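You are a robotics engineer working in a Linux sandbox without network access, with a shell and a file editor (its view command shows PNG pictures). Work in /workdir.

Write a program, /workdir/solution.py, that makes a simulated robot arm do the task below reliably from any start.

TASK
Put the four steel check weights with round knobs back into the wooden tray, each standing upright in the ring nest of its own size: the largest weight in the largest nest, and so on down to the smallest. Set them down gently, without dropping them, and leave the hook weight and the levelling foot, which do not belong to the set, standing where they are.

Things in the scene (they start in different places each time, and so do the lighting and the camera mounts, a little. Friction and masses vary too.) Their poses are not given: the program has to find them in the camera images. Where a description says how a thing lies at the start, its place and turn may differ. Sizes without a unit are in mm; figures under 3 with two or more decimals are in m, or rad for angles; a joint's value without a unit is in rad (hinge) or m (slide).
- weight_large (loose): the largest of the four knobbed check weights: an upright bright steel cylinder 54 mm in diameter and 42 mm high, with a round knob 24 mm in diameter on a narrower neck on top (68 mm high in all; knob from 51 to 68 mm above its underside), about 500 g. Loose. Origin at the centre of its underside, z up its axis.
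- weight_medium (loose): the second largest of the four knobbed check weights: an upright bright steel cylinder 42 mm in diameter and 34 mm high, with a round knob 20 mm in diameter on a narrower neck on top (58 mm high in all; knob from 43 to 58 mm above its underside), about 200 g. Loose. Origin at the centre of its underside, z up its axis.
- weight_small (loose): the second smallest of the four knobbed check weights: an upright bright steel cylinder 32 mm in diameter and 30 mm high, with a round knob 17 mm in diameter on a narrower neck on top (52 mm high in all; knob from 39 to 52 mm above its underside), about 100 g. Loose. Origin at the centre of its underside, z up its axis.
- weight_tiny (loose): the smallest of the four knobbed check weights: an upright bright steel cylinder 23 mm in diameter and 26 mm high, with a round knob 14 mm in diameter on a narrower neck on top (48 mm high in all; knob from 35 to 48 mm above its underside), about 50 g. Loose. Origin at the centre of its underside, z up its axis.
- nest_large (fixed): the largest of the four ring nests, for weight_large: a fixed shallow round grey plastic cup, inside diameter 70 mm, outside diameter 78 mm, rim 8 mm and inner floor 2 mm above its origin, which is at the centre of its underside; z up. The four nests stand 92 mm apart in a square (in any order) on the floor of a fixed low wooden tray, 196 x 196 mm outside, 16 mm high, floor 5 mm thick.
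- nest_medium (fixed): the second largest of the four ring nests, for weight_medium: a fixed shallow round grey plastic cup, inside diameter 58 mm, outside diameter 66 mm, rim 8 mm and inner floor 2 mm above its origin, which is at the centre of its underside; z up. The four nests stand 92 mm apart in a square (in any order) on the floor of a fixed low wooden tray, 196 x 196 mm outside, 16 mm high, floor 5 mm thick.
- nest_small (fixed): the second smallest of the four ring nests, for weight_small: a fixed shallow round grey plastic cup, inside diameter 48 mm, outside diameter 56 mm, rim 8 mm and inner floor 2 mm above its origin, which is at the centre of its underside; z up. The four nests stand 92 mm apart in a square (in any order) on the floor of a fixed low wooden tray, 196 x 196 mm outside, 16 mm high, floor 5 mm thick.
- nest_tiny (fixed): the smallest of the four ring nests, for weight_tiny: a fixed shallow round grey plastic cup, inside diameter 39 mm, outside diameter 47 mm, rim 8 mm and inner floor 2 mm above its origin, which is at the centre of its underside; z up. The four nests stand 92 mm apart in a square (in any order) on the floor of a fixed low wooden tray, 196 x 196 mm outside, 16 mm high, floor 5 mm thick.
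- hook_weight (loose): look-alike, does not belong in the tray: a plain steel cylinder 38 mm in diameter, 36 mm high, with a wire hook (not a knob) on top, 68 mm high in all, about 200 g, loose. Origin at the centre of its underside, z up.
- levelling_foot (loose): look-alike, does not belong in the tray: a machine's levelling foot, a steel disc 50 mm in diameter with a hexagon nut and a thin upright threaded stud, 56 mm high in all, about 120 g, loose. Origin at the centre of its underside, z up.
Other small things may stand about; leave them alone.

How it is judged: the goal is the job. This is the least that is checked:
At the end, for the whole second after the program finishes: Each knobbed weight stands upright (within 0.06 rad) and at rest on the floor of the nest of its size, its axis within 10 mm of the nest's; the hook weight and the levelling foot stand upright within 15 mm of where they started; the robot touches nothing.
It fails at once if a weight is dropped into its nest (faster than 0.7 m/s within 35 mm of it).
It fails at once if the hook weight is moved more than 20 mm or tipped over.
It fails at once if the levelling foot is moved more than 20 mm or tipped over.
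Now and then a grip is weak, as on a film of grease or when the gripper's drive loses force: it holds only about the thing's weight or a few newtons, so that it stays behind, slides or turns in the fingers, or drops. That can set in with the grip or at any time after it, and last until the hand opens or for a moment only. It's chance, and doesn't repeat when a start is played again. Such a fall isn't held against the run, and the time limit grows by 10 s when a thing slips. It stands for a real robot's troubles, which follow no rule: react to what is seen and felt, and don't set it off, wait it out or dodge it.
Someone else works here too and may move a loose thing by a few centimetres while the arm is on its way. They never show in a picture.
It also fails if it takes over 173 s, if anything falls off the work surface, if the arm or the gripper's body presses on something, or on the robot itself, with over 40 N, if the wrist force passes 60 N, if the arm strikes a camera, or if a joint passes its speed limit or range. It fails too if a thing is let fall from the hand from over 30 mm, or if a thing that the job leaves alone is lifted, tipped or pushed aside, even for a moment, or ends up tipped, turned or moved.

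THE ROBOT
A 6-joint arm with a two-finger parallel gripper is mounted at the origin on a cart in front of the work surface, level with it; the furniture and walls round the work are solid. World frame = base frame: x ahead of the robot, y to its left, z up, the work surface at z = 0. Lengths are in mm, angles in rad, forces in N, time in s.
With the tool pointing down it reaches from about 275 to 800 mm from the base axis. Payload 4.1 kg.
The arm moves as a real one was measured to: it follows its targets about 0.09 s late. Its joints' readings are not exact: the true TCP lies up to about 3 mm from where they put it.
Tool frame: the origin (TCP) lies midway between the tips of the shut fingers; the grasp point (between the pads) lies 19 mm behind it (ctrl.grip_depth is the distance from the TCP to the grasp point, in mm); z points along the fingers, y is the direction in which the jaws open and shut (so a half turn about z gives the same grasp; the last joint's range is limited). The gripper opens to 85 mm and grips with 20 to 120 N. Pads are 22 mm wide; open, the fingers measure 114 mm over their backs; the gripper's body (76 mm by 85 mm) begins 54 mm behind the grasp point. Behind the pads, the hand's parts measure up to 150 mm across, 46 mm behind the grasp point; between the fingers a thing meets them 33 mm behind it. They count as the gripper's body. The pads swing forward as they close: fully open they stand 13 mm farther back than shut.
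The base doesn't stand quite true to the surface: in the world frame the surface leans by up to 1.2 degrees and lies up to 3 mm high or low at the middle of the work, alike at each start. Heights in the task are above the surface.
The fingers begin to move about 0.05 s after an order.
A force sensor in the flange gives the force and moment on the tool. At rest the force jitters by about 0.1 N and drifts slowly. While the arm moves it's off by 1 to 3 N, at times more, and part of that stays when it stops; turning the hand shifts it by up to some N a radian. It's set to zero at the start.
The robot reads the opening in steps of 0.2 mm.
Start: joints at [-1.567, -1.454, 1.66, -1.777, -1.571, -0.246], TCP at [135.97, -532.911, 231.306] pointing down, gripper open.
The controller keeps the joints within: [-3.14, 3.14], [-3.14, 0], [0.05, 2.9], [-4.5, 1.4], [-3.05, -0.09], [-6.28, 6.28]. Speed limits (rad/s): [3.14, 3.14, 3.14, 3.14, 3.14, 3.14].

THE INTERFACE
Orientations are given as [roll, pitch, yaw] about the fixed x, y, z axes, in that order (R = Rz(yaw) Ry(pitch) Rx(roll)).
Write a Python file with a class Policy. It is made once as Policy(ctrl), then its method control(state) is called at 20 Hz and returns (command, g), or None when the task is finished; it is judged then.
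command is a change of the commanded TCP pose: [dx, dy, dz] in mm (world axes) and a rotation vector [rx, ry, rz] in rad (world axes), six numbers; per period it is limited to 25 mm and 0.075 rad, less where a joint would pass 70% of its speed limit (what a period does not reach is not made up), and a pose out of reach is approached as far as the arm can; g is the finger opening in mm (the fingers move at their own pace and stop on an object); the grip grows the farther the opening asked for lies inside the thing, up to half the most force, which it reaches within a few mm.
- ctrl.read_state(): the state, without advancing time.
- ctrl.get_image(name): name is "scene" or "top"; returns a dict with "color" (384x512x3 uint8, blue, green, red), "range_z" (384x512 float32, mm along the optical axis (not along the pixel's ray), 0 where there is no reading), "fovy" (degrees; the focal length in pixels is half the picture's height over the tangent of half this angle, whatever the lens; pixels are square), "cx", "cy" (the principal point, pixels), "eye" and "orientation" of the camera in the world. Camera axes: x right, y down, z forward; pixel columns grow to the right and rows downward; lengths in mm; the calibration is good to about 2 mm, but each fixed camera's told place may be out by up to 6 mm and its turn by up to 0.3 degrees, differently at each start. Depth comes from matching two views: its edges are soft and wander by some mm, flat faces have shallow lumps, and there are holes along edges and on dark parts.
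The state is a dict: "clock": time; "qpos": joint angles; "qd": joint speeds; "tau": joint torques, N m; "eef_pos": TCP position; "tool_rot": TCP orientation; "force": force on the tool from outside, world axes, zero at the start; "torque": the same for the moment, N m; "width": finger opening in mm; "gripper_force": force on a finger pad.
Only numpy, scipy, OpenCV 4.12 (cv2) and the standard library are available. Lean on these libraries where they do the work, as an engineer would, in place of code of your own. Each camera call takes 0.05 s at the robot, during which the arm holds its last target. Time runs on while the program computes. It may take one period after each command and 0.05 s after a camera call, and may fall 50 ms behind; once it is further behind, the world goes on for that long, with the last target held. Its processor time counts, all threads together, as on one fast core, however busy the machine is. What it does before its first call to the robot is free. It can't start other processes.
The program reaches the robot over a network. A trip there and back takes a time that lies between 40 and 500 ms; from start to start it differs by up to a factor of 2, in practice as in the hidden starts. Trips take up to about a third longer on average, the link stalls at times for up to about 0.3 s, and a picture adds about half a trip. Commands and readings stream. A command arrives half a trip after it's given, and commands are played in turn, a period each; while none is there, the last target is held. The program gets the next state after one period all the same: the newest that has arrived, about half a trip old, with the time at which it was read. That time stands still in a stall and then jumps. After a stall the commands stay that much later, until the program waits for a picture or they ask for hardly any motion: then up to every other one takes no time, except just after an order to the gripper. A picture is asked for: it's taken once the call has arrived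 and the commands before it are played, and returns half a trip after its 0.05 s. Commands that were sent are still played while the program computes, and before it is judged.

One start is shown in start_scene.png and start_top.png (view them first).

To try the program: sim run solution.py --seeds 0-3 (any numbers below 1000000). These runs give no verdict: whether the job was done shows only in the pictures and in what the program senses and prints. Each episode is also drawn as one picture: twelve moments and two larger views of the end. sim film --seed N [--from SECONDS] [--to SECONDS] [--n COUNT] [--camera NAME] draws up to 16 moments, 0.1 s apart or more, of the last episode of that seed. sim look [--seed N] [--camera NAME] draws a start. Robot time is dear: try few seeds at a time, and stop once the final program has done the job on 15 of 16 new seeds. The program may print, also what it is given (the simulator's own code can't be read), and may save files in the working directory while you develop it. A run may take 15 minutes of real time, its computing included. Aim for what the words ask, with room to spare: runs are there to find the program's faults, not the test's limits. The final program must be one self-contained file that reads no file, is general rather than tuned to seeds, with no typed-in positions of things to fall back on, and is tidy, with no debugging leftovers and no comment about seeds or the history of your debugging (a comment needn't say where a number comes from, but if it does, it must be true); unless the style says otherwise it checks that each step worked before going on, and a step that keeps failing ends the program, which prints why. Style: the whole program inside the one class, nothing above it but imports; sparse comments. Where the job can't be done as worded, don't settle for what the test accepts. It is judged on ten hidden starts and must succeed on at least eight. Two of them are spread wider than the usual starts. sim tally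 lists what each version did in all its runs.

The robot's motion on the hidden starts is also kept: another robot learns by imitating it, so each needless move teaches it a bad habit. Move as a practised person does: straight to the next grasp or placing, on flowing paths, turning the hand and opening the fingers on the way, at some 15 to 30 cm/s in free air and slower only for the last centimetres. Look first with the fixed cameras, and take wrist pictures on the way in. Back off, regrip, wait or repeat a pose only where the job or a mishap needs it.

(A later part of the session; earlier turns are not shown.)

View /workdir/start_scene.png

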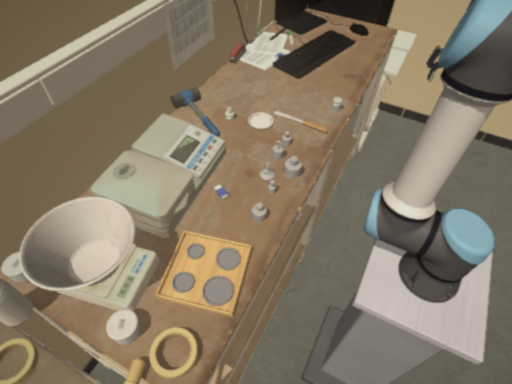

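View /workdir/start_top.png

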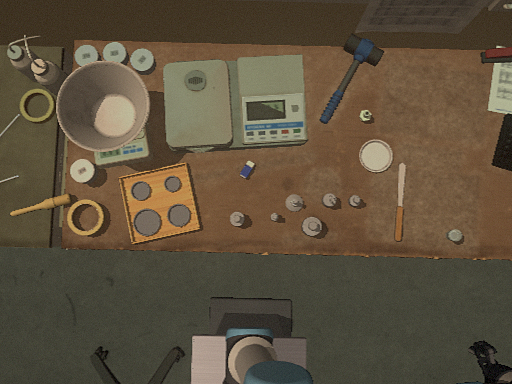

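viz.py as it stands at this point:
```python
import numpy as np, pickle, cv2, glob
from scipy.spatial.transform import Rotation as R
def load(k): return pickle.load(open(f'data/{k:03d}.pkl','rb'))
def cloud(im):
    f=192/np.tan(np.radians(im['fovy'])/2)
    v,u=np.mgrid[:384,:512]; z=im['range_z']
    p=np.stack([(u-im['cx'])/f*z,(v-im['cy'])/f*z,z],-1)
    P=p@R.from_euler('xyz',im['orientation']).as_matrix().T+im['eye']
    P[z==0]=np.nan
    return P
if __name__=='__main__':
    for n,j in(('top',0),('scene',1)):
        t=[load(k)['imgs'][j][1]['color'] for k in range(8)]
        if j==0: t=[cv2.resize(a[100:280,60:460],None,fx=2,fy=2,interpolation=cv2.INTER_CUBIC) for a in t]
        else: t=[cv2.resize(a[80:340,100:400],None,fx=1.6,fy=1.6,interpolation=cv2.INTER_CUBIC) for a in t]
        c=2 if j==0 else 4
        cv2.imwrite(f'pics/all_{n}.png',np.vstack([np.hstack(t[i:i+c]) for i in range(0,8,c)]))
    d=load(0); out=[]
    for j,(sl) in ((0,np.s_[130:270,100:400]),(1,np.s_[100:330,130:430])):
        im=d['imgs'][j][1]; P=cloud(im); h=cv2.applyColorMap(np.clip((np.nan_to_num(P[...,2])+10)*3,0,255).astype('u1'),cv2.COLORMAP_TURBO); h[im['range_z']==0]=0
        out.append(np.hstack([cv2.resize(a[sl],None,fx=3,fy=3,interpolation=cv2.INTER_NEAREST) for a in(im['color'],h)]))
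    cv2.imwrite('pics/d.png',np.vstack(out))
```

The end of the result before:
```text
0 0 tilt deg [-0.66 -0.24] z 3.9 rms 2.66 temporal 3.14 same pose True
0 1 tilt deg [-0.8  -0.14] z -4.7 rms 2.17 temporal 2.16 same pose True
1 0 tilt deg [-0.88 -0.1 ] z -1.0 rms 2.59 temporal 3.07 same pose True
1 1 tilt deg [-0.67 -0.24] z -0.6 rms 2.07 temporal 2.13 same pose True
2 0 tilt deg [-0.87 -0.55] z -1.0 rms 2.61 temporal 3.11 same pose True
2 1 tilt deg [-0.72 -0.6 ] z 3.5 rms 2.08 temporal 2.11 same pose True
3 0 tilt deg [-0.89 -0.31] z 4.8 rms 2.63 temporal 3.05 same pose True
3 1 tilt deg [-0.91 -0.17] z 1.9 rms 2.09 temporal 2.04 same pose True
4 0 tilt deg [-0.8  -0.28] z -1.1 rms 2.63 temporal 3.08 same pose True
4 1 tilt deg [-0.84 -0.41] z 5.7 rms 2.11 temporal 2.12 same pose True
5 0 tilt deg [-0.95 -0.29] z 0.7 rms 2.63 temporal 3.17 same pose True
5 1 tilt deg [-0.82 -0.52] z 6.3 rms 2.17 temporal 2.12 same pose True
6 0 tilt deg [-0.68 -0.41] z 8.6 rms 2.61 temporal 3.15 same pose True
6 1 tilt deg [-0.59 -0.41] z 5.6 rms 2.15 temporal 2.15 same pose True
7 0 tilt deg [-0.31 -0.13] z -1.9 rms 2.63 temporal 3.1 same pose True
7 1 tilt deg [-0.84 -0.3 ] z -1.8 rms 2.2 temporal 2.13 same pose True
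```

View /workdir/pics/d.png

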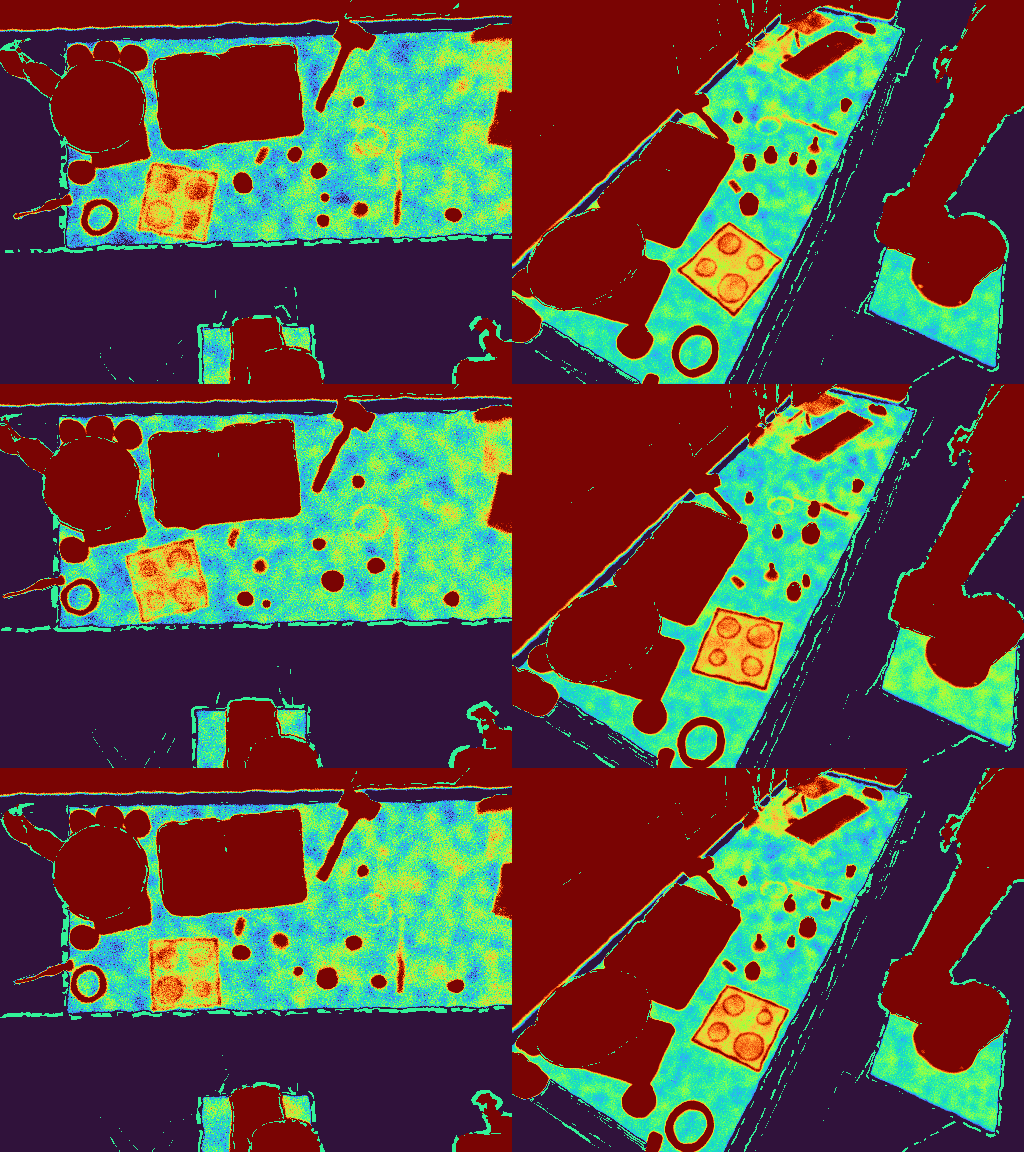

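```bash
cd /workdir; sim look --seed 0; sim look --seed 0 --camera foo; ls pics; cat > an2.py <<'E'
from viz import *
d=load(0)
out=[]
for k in (0,2,5):
    d=load(k)
    t=np.mean([d['imgs'][j][1]['color'] for j in (0,2,4)],0).astype('u1'); s=np.mean([d['imgs'][j][1]['color'] for j in (1,3,5)],0).astype('u1')
    out.append(np.hstack([cv2.resize(t[145:235,220:390],None,fx=6,fy=6,interpolation=cv2.INTER_CUBIC),cv2.resize(s[125:215,210:330],None,fx=6,fy=6,interpolation=cv2.INTER_CUBIC)]))
cv2.imwrite('pics/d.png',np.vstack(out))
E
python3 an2.py
```

View /workdir/pics/d.png

```text
picture: /workdir/pics/look_1.png
all_scene.png
all_top.png
d.png
look_1.png
refused: cameras: scene, top
```

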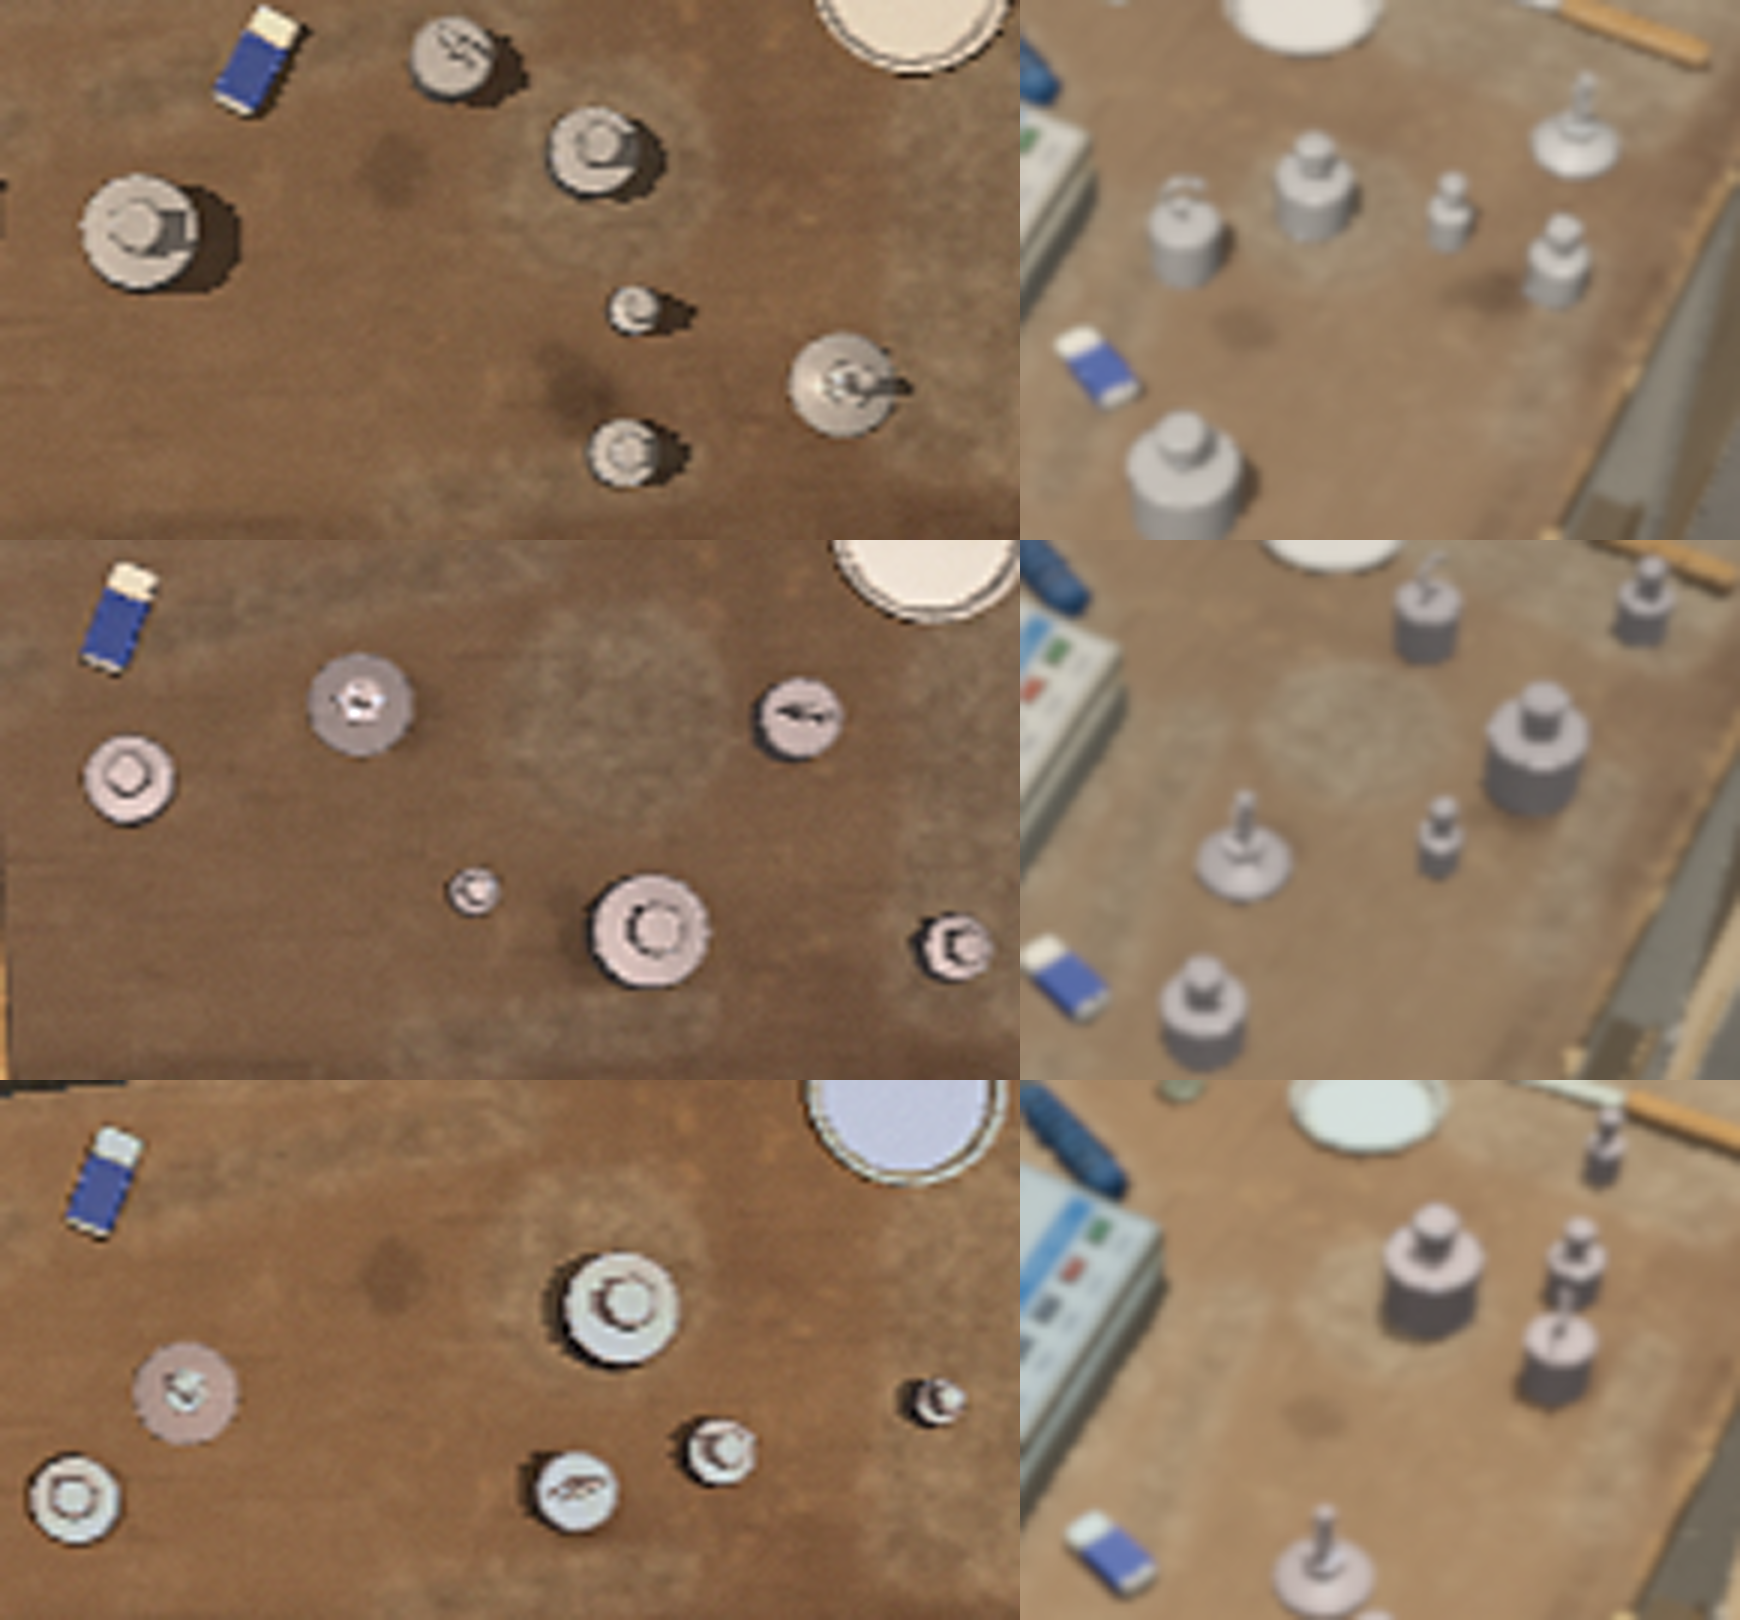

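```bash
cd /workdir; cat > per.py <<'E'
import itertools, time
from viz import *
from scipy import ndimage as ni
from scipy.optimize import linear_sum_assignment, least_squares
np.set_printoptions(precision=1,suppress=True,linewidth=170)
SH={'large':[(27,0,42),(7,42,51),(12,51,68)],'medium':[(21,0,34),(6,34,43),(10,43,58)],'small':[(16,0,30),(5,30,39),(8.5,39,52)],'tiny':[(11.5,0,26),(4,26,35),(7,35,48)],
'hook':[(19,0,36),(4,36,66)],'foot':[(25,0,6),(16,6,10),(10,10,20),(4.5,20,56)]}
def view(im):
    f=192/np.tan(np.radians(im['fovy'])/2); v,u=np.mgrid[:384,:512]
    rays=np.stack([(u-im['cx'])/f,(v-im['cy'])/f,np.ones(u.shape)],-1)
    Rc=R.from_euler('xyz',im['orientation']).as_matrix(); z=im['range_z']; eye=im['eye']
    P=(rays*z[...,None])@Rc.T+eye
    Q=P[(z>0)&(np.hypot(P[...,0],P[...,1])<850)&(P[...,0]>280)&(abs(P[...,2])<30)]
    A=np.c_[Q[:,:2],np.ones(len(Q))]; w=np.ones(len(Q),bool)
    for t in (15,10,7,6,5,5,5):
        c=np.linalg.lstsq(A[w],Q[w,2],rcond=None)[0]; w=abs(Q[:,2]-A@c)<t
    n=np.array([-c[0],-c[1],1]); n/=np.linalg.norm(n)
    L=R.align_vectors([[0,0,1]],[n])[0].as_matrix()
    eye=L@(eye-[0,0,c[2]]); Rc=L@Rc; rays=rays@Rc.T
    P=rays*z[...,None]+eye; P[z==0]=np.nan
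    return dict(f=f,c=np.array([im['cx'],im['cy']]),R=Rc,eye=eye,rays=rays,P=P,col=im['color'],z=z)
def proj(V,p):
    q=(np.asarray(p)-V['eye'])@V['R']; return q[...,:2]/q[...,2:]*V['f']+V['c']
def render(V,sl,shape,xy,sig):
    d=cv2.resize(V['rays'][sl],None,fx=2,fy=2); e=V['eye']; o=e[:2]-xy
    a=(d[...,:2]**2).sum(-1); b=d[...,:2]@o; t=-e[2]/d[...,2]
    for r,z0,z1 in shape:
        disc=b*b-a*(o@o-r*r); s=np.sqrt(np.maximum(disc,0))
        t0=np.maximum((-b-s)/a,(z1-e[2])/d[...,2]); t1=np.minimum((-b+s)/a,(z0-e[2])/d[...,2])
        t=np.where((disc>0)&(t0<t1),np.minimum(t,t0),t)
    h=e[2]+t*d[...,2]
    return cv2.GaussianBlur(cv2.resize(h,None,fx=.5,fy=.5,interpolation=cv2.INTER_AREA),(0,0),sig)
def fit(V,shape,xy,sig,ret=False):
    u,v=np.round(proj(V,[*xy,30])).astype(int); sl=np.s_[v-17:v+18,u-17:u+18]
    P=V['P'][sl]; h=P[...,2]
    use=np.isfinite(h)&~((np.hypot(*(P[...,:2]-xy).transpose(2,0,1))>38)&(h>6)); h=np.nan_to_num(h)
    f=lambda q:(render(V,sl,shape,q,sig)-h)[use]
    xy=np.array(xy,float)
    for i in range(4):
        r=f(xy); J=np.stack([(f(xy+e)-f(xy-e))/3 for e in np.eye(2)*1.5],1); w=1/np.sqrt(1+(r/6)**2)
        xy-=np.clip(np.linalg.lstsq(J*w[:,None],r*w,rcond=None)[0],-5,5)
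    r=f(xy); rho=lambda r:np.log1p((r/6)**2).sum()
    if ret: return np.where(use,h,0),render(V,sl,shape,xy,sig)
    return xy,rho(r),rho(h[use])
def cands(V):
    P=V['P']; m=(P[...,2]>16).astype('u1'); m=cv2.morphologyEx(m,cv2.MORPH_CLOSE,np.ones((3,3)))
    n,l,st,_=cv2.connectedComponentsWithStats(m); out=[]
    for i in range(1,n):
        if not 15<st[i,4]<600: continue
        Q=P[l==i]; c=np.nanmedian(Q,0); top=np.nanmax(Q[:,2])
        if 275<np.hypot(*c[:2])<800 and 26<top<85: out.append(c[:2])
    return out
def circle(V,xy,z):
    B=V['col'][...,0].astype('f4'); a=np.linspace(0,2*np.pi,40,endpoint=False); D=np.c_[np.cos(a),np.sin(a)]; rr=np.arange(7,33,.5)
    xy=np.array(xy)
    for i in range(3):
        p=xy+rr[:,None,None]*D; uv=proj(V,np.dstack([p,np.full(p.shape[:2],z)])).astype('f4')
        g=-np.gradient(ni.gaussian_filter1d(cv2.remap(B,uv[...,0],uv[...,1],cv2.INTER_CUBIC),1.5,axis=0),axis=0)
        yield xy,g,rr,D
if __name__=='__main__':
  for k in range(8):
    d=load(k); T,S=view(d['imgs'][0][1]),view(d['imgs'][1][1]); print('--',k)
    for c in cands(T):
        ft=[fit(T,s,c,1.2) for s in SH.values()]; fs=[fit(S,s,c,1.2) for s in SH.values()]
        a=np.array([x[1] for x in ft]); b=np.array([x[1] for x in fs]); i=np.argmin(a+b)
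        print(f'{list(SH)[i]:7}',ft[i][0],fs[i][0]-ft[i][0],(a-a.min()).round(),(b-b.min()).round(),round(a.min()),round(b.min()))
E
python3 per.py 2>&1
```

```text
-- 0
hook    [ 638.5 -121.4] [-6.5  0.4] [913. 150. 119. 314.   0. 288.] [458.  42.  79. 221.   0. 250.] 322 168
medium  [ 587.8 -187.1] [-2.6  3.8] [794.  39. 158. 349.   0. 328.] [472.   0. 191. 331.  63. 347.] 341 125
large   [558.6  25.9] [-6.9  5.3] [  0. 483. 735. 872. 617. 862.] [  0. 427. 682. 832. 521. 852.] 417 206
foot    [517.3 560.6] [ -3.  -14.6] [228. 100.  53.  20.  71.   0.] [ 58.   0.  27. 138.  23.  38.] 3005 616
tiny    [ 512.  -205.3] [-1.2  2.5] [1169.  575.  226.    0.  423.   86.] [867. 374. 130.   0. 274.  89.] 361 134
tiny    [477.  439.9] [0.1 1.2] [880. 471. 187.   0. 355.  18.] [1440.  801.  339.    0.  620.  123.] 626 993
foot    [ 478.  -307.5] [-5.3  8.4] [970. 293.  61.  88. 161.   0.] [704. 306. 144.  70. 236.   0.] 421 158
hook    [ 452.3 -563.2] [-3.5 -0.4] [837.  84.  37. 238.   0. 227.] [343.  59.   0.  59.  30. 104.] 397 274
small   [ 448.3 -196.3] [-5.3  0.5] [1035.  369.    0.  150.  192.  152.] [673. 213.   0. 143. 126. 177.] 305 160
-- 1
small   [ 603.1 -192.1] [ 9.6 -2.9] [1089.  411.    0.   89.  222.  114.] [680. 171.   0. 106. 100. 162.] 348 135
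medium  [ 538.2 -351.7] [ 9.8 -7. ] [889.  26. 189. 389.   0. 379.] [309.   0. 106. 221.  33. 253.] 328 159
foot    [544.7 -23.8] [ 6.4 -4.4] [1146.  498.  162.   62.  337.    0.] [982. 396. 165.  84. 286.   0.] 284 147
large   [ 498.1 -226.4] [10.  -6.5] [   0.  581.  860. 1022.  713. 1011.] [  0. 392. 593. 717. 479. 738.] 316 167
tiny    [505.5 577.9] [-1.2 -1.8] [311.  85.  10.   0.  37.   2.] [ 0. 82. 82. 82. 82. 82.] 3426 403
tiny    [470.3 476.2] [-0.8  0.5] [1037.  549.  212.    0.  424.   55.] [2026.  990.  370.    0.  753.   49.] 554 831
hook    [455.2  19.3] [ 4.  -8.9] [888. 106. 184. 387.   0. 337.] [742.  62. 124. 278.   0. 310.] 348 128
small   [ 440.9 -557.8] [ 8.6 -3.1] [852. 102.   0. 189.  50. 186.] [361.  64.   0.  82.  21. 118.] 406 492
tiny    [438.8 -41.7] [ 6. -1.] [1153.  560.  227.    0.  414.  107.] [1045.  487.  167.    0.  360.   62.] 350 224
-- 2
foot    [587.9 -79.4] [1.6 7. ] [939. 313.  88. 107. 182.   0.] [853. 346. 154.  86. 272.   0.] 385 144
hook    [ 573.9 -289. ] [ 3.  10.9] [808. 100.  77. 262.   0. 233.] [456.  75.   9.  87.   0. 143.] 352 204
medium  [552.6  32.8] [0.3 4. ] [642.   0. 265. 432.  88. 407.] [560.   0. 322. 482. 118. 497.] 366 133
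hook    [513.3 560.7] [ 0.7 -2.6] [294. 105.  46.  14.  64.   0.] [113.   3.  57.  87.   0.  84.] 3332 1355
tiny    [463.7 473.1] [ 1.1 -0.5] [858. 433. 177.   0. 346.  54.] [1912.  961.  371.    0.  737.   24.] 700 804
tiny    [ 497.9 -129.9] [2.7 6.6] [1115.  527.  198.    0.  377.   72.] [793. 425. 159.   0. 323. 108.] 293 145
large   [ 474.6 -209.6] [4.  6.4] [   0.  636.  888. 1036.  767. 1026.] [  0. 265. 475. 611. 358. 632.] 312 193
small   [ 463.7 -355.5] [7.5 2.8] [974. 231.   0. 198.  72. 201.] [361.  98.   0.  73.  75. 130.] 371 143
small   [ 449.5 -572. ] [ 2.2 11.1] [871.  93.  46. 217.   0. 225.] [399.  88.   0.  69.  46. 114.] 417 280
-- 3
tiny    [637.3 -77. ] [-6.5  1.9] [1179.  564.  229.    0.  419.   75.] [915. 427. 156.   0. 320.  91.] 332 117
hook    [ 598.6 -229.9] [-11.8  -1.8] [927. 147.  76. 288.   0. 265.] [531.  95.  21. 125.   0. 189.] 337 158
Traceback (most recent call last):
  File "/workdir/per.py", line 64, in <module>
    ft=[fit(T,s,c,1.2) for s in SH.values()]; fs=[fit(S,s,c,1.2) for s in SH.values()]
                                                  ~~~^^^^^^^^^^^
  File "/workdir/per.py", line 40, in fit
    r=f(xy); J=np.stack([(f(xy+e)-f(xy-e))/3 for e in np.eye(2)*1.5],1); w=1/np.sqrt(1+(r/6)**2)
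  File "/workdir/per.py", line 37, in <lambda>
    f=lambda q:(render(V,sl,shape,q,sig)-h)[use]
                ~~~~~~^^^^^^^^^^^^^^^^^^
  File "/workdir/per.py", line 25, in render
    d=cv2.resize(V['rays'][sl],None,fx=2,fy=2); e=V['eye']; o=e[:2]-xy
cv2.error: OpenCV(4.12.0) /io/opencv/modules/imgproc/src/resize.cpp:4208: error: (-215:Assertion failed) !ssize.empty() in function 'resize'
```

```bash
cd /workdir; cat > an3.py <<'E'
from per import *
def circ(V,xy,z):
    B=V['col'][...,0].astype('f4'); a=np.linspace(0,2*np.pi,40,endpoint=False); D=np.c_[np.cos(a),np.sin(a)]; rr=np.arange(7,36,.5)
    g=np.mgrid[-6:6.1,-6:6.1].reshape(2,-1).T
    p=xy+g[:,None,None]+rr[:,None,None]*D; uv=proj(V,np.concatenate([p,np.full(p.shape[:3]+(1,),z)],-1)).astype('f4').reshape(-1,40,2)
    I=cv2.remap(B,uv[...,0],uv[...,1],cv2.INTER_LINEAR).reshape(len(g),-1,40)
    G=I[:,:-6]-I[:,6:]; sc=np.tanh(G/40).mean(-1); i,j=np.unravel_index(sc.argmax(),sc.shape)
    return g[i],rr[j+3],sc.max()
tiles=[];tot={}
for k in range(8):
    d=load(k); T,S=view(d['imgs'][0][1]),view(d['imgs'][1][1]); print('--',k)
    for c in cands(T):
        if c[1]>200 or c[1]<-450: continue
        g,r,sc=circ(T,c,34); n=min(SH,key=lambda n:abs(SH[n][0][0]-r)); xy=fit(T,SH[n],c,1.2)[0]
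        g,r,sc=circ(T,xy,SH[n][0][2])
        print(f'{n:7}',xy,g,r,round(sc,2))
        for cam,V in(('T',T),('S',S)):
            for sig in (.6,.9,1.2,1.5,1.8,2.1): tot.setdefault((cam,n),{}).setdefault(sig,[]).append(fit(V,SH[n],xy,sig)[1])
        if k<3: tiles.append(np.vstack([*fit(T,SH[n],xy,1.2,True),*fit(S,SH[n],xy,1.2,True)]))
for k in sorted(tot): print(k,[round(np.mean(v)) for v in tot[k].values()])
im=np.vstack([np.hstack(tiles[:9]),np.hstack(tiles[9:18])])
cv2.imwrite('pics/d.png',cv2.resize(cv2.applyColorMap(np.clip((im+5)*3.4,0,255).astype('u1'),cv2.COLORMAP_TURBO),None,fx=5,fy=5,interpolation=cv2.INTER_NEAREST))
E
python3 an3.py
```

View /workdir/pics/d.png

```text
-- 0
hook    [ 638.5 -121.4] [-1. -2.] 18.5 0.88
medium  [ 587.8 -187.1] [ 3. -2.] 20.5 0.86
large   [558.6  25.9] [0. 1.] 26.5 0.93
tiny    [ 512.  -205.3] [3. 0.] 11.0 0.92
foot    [ 478.  -307.5] [0. 1.] 24.5 0.81
small   [ 448.3 -196.3] [-1. -2.] 15.5 0.88
-- 1
small   [ 603.1 -192.1] [1. 0.] 15.5 0.82
medium  [ 538.2 -351.7] [2. 1.] 20.0 0.88
foot    [544.7 -23.8] [ 1. -1.] 25.0 0.79
large   [ 498.1 -226.4] [ 1. -3.] 26.5 0.9
hook    [455.2  19.3] [-3. -2.] 18.0 0.89
tiny    [438.8 -41.7] [-2.  2.] 11.0 0.79
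-- 2
foot    [587.9 -79.4] [-1. -1.] 25.0 0.8
hook    [ 573.9 -289. ] [1. 3.] 18.5 0.92
medium  [552.6  32.8] [-2. -2.] 20.0 0.96
tiny    [ 497.9 -129.9] [-2. -2.] 11.0 0.91
large   [ 474.6 -209.6] [ 1. -3.] 26.0 0.96
small   [ 463.7 -355.5] [ 2. -3.] 15.0 0.88
-- 3
tiny    [637.3 -77. ] [2. 3.] 10.5 0.85
hook    [ 598.6 -229.9] [-3. -1.] 18.5 0.89
large   [ 515.9 -223.6] [ 3. -2.] 26.0 0.93
medium  [ 457.4 -312.8] [-1. -2.] 20.0 0.91
foot    [ 446.6 -128.1] [0. 3.] 24.5 0.81
small   [433.3 -57.7] [-1.  1.] 15.5 0.95
-- 4
medium  [548.   94.4] [1. 1.] 20.0 0.97
hook    [ 517.7 -279.4] [0. 1.] 18.5 0.94
large   [510.5 -38.6] [0. 0.] 26.0 0.97
small   [ 512.2 -140.2] [ 0. -3.] 15.5 0.96
tiny    [ 450.3 -139.7] [-2. -1.] 10.5 0.91
foot    [ 438.1 -292.2] [-4.  0.] 24.5 0.88
-- 5
large   [ 557.7 -203.4] [2. 0.] 26.0 0.97
foot    [524.6   4.4] [ 1. -2.] 24.5 0.81
tiny    [ 512.2 -353. ] [ 1. -2.] 11.0 0.85
small   [ 495.4 -250.5] [-4.  0.] 15.5 0.96
medium  [476.9  53.7] [-2.  2.] 20.0 0.98
hook    [ 476.9 -181. ] [-3.  1.] 18.5 0.98
-- 6
small   [ 667.8 -210.7] [-1.  0.] 15.0 0.95
medium  [ 579.5 -398.8] [-1.  2.] 26.0 0.45
hook    [547.6 -32.8] [-2.  0.] 18.0 0.96
medium  [ 498.8 -184.4] [ 0. -4.] 20.0 0.97
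tiny    [ 489.9 -286.8] [-1.  1.] 11.0 0.89
tiny    [ 475.8 -413.2] [-6. -2.] 11.0 0.1
large   [462.3  44.1] [0. 0.] 26.0 0.97
-- 7
foot    [ 586.4 -296.6] [-3. -1.] 24.5 0.8
large   [ 519.9 -230.5] [0. 0.] 26.5 0.93
small   [497.5  26.1] [ 0. -3.] 15.0 0.93
medium  [ 469.2 -118. ] [ 1. -2.] 20.0 0.94
hook    [ 450.9 -272.2] [ 1. -2.] 18.0 0.93
tiny    [421.1 -87.2] [-3.  2.] 11.0 0.86
('S', 'foot') [198, 175, 178, 192, 204, 217]
('S', 'hook') [181, 163, 162, 171, 188, 209]
('S', 'large') [185, 174, 183, 215, 260, 313]
('S', 'medium') [201, 186, 191, 209, 236, 268]
('S', 'small') [159, 141, 149, 167, 188, 212]
('S', 'tiny') [209, 196, 197, 209, 225, 240]
('T', 'foot') [351, 341, 336, 338, 344, 352]
('T', 'hook') [391, 361, 348, 350, 363, 385]
('T', 'large') [469, 416, 391, 392, 413, 448]
('T', 'medium') [441, 413, 401, 401, 410, 428]
('T', 'small') [371, 351, 341, 340, 349, 368]
('T', 'tiny') [437, 424, 416, 414, 420, 432]
```

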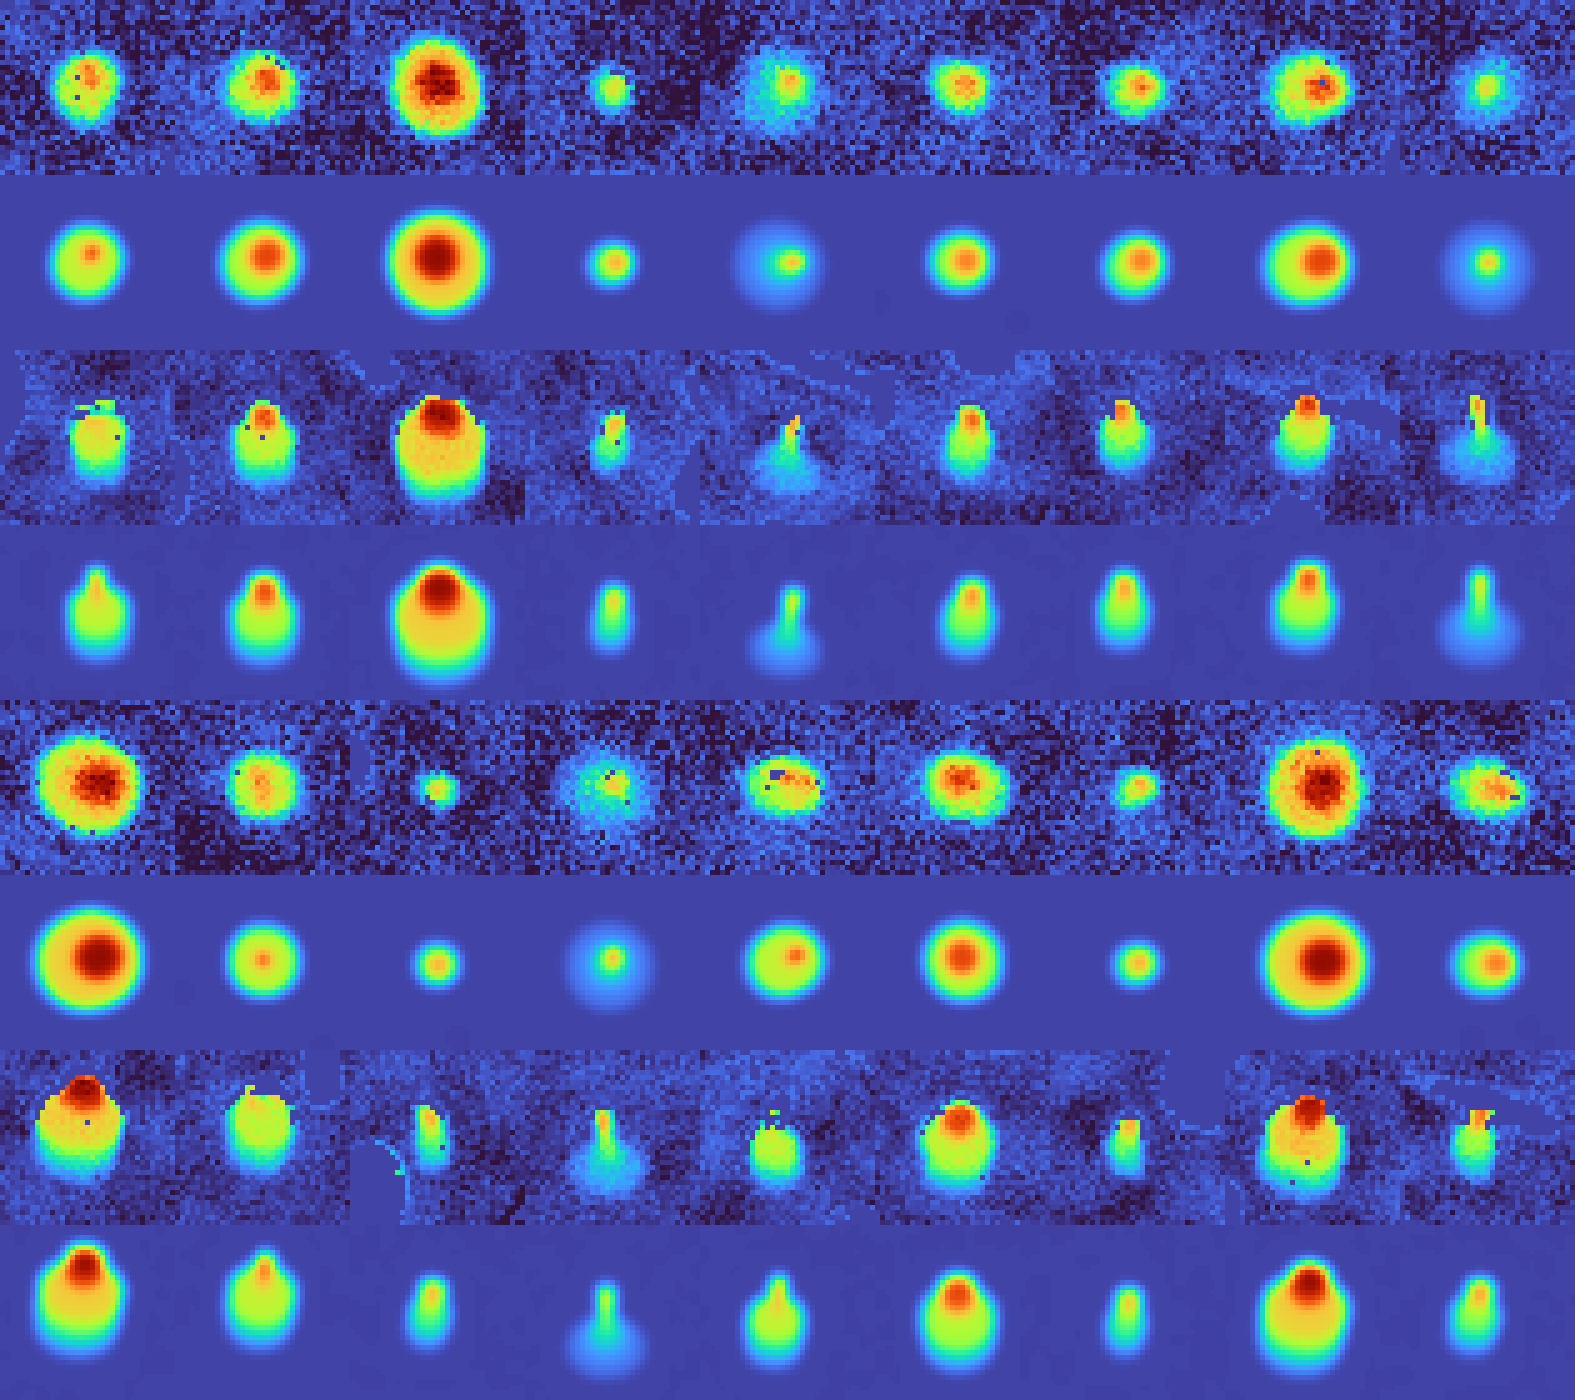

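```bash
cd /workdir; mkdir -p d2; cat > exp1.py <<'E'
import numpy as np, pickle, cv2
from scipy.spatial.transform import Rotation as R
class Policy:
    def __init__(s, ctrl):
        s.c=ctrl; s.gen=None; s.log=[]; s.ims=[]; s.g=85; s.tag=''
    def control(s, st):
        s.st=st
        if s.gen is None:
            s.p=st['eef_pos'].copy(); s.r=R.from_euler('xyz',st['tool_rot']); s.gen=s.run()
        s.log.append((s.tag,s.p.copy(),s.g,st))
        return next(s.gen,None)
    def move(s,p,yaw=None,v=250):
        p0,r0=s.p.copy(),s.r; d=np.array(p)-p0
        w=np.zeros(3) if yaw is None else (R.from_euler('xyz',[np.pi,0,yaw])*r0.inv()).as_rotvec()
        n=int(max(np.linalg.norm(d)/v*1.5,np.linalg.norm(w)*1.5,.2)*20); t=np.linspace(0,1,n+1); u=t*t*(3-2*t)
        for a in np.diff(u):
            s.p=s.p+d*a; s.r=R.from_rotvec(w*a)*s.r
            yield np.r_[d*a,w*a],s.g
    def wait(s,n):
        for i in range(n): yield np.zeros(6),s.g
    def snap(s,t):
        s.ims.append((t,s.c.get_image('top'),s.c.get_image('scene'),s.c.read_state()))
    def run(s):
        s.snap('start'); w=np.array([556.,29]); n=np.array([465.,262])
        s.g=46; s.tag='go'
        yield from s.move([*w,95],-1.57); yield from s.wait(6); s.snap('hover')
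        yield from s.move([*w,95],-0.8); yield from s.wait(6); s.snap('hover2')
        yield from s.move([*w,95],0); yield from s.wait(6); s.snap('hover3')
        yield from s.move([*w,95],-1.57)
        s.tag='down'; yield from s.move([*w,49],v=80); yield from s.wait(6); s.snap('down')
        s.tag='close'
        for g in (26,24,23,22,21,20,18,14): 
            s.g=g; yield from s.wait(10)
        s.g=22; yield from s.wait(10)
        s.snap('closed'); s.tag='lift'
        yield from s.move([*w,90],v=120); yield from s.wait(10); s.snap('lifted')
        s.tag='carry'
        yield from s.move([*n,90]); yield from s.wait(10); s.snap('over')
        yield from s.move([*w,90]); s.tag='lower'; yield from s.move([*w,53]); yield from s.wait(10)
        f0=s.st['force'][2]; s.tag='creep'
        for i in range(60):
            if s.st['force'][2]-f0>12: break
            s.p[2]-=.2; yield np.array([0,0,-.2,0,0,0]),s.g
        yield from s.wait(8); s.g=46; s.tag='open'; yield from s.wait(15)
        yield from s.move([*w,100]); s.snap('end')
        pickle.dump((s.log,s.ims),open('/workdir/d2/e1.pkl','wb'))
E
python3 -c "
from viz import *
for k in range(8): print(k,load(k)['imgs'][0][1]['eye'])"
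```

```text
0 [ 436.16883766    3.29081476 1479.43574214]
1 [ 449.48251197   10.59386074 1450.3168769 ]
2 [ 451.34496698    2.82503979 1474.13861532]
3 [ 449.76975618   21.31838563 1454.71516944]
4 [ 451.62383545    8.77452696 1446.89746293]
5 [ 426.47443305    9.1897007  1477.26591073]
6 [ 434.26755386   -9.52696988 1478.19578608]
7 [ 450.75500069   19.49409692 1446.95142749]
```

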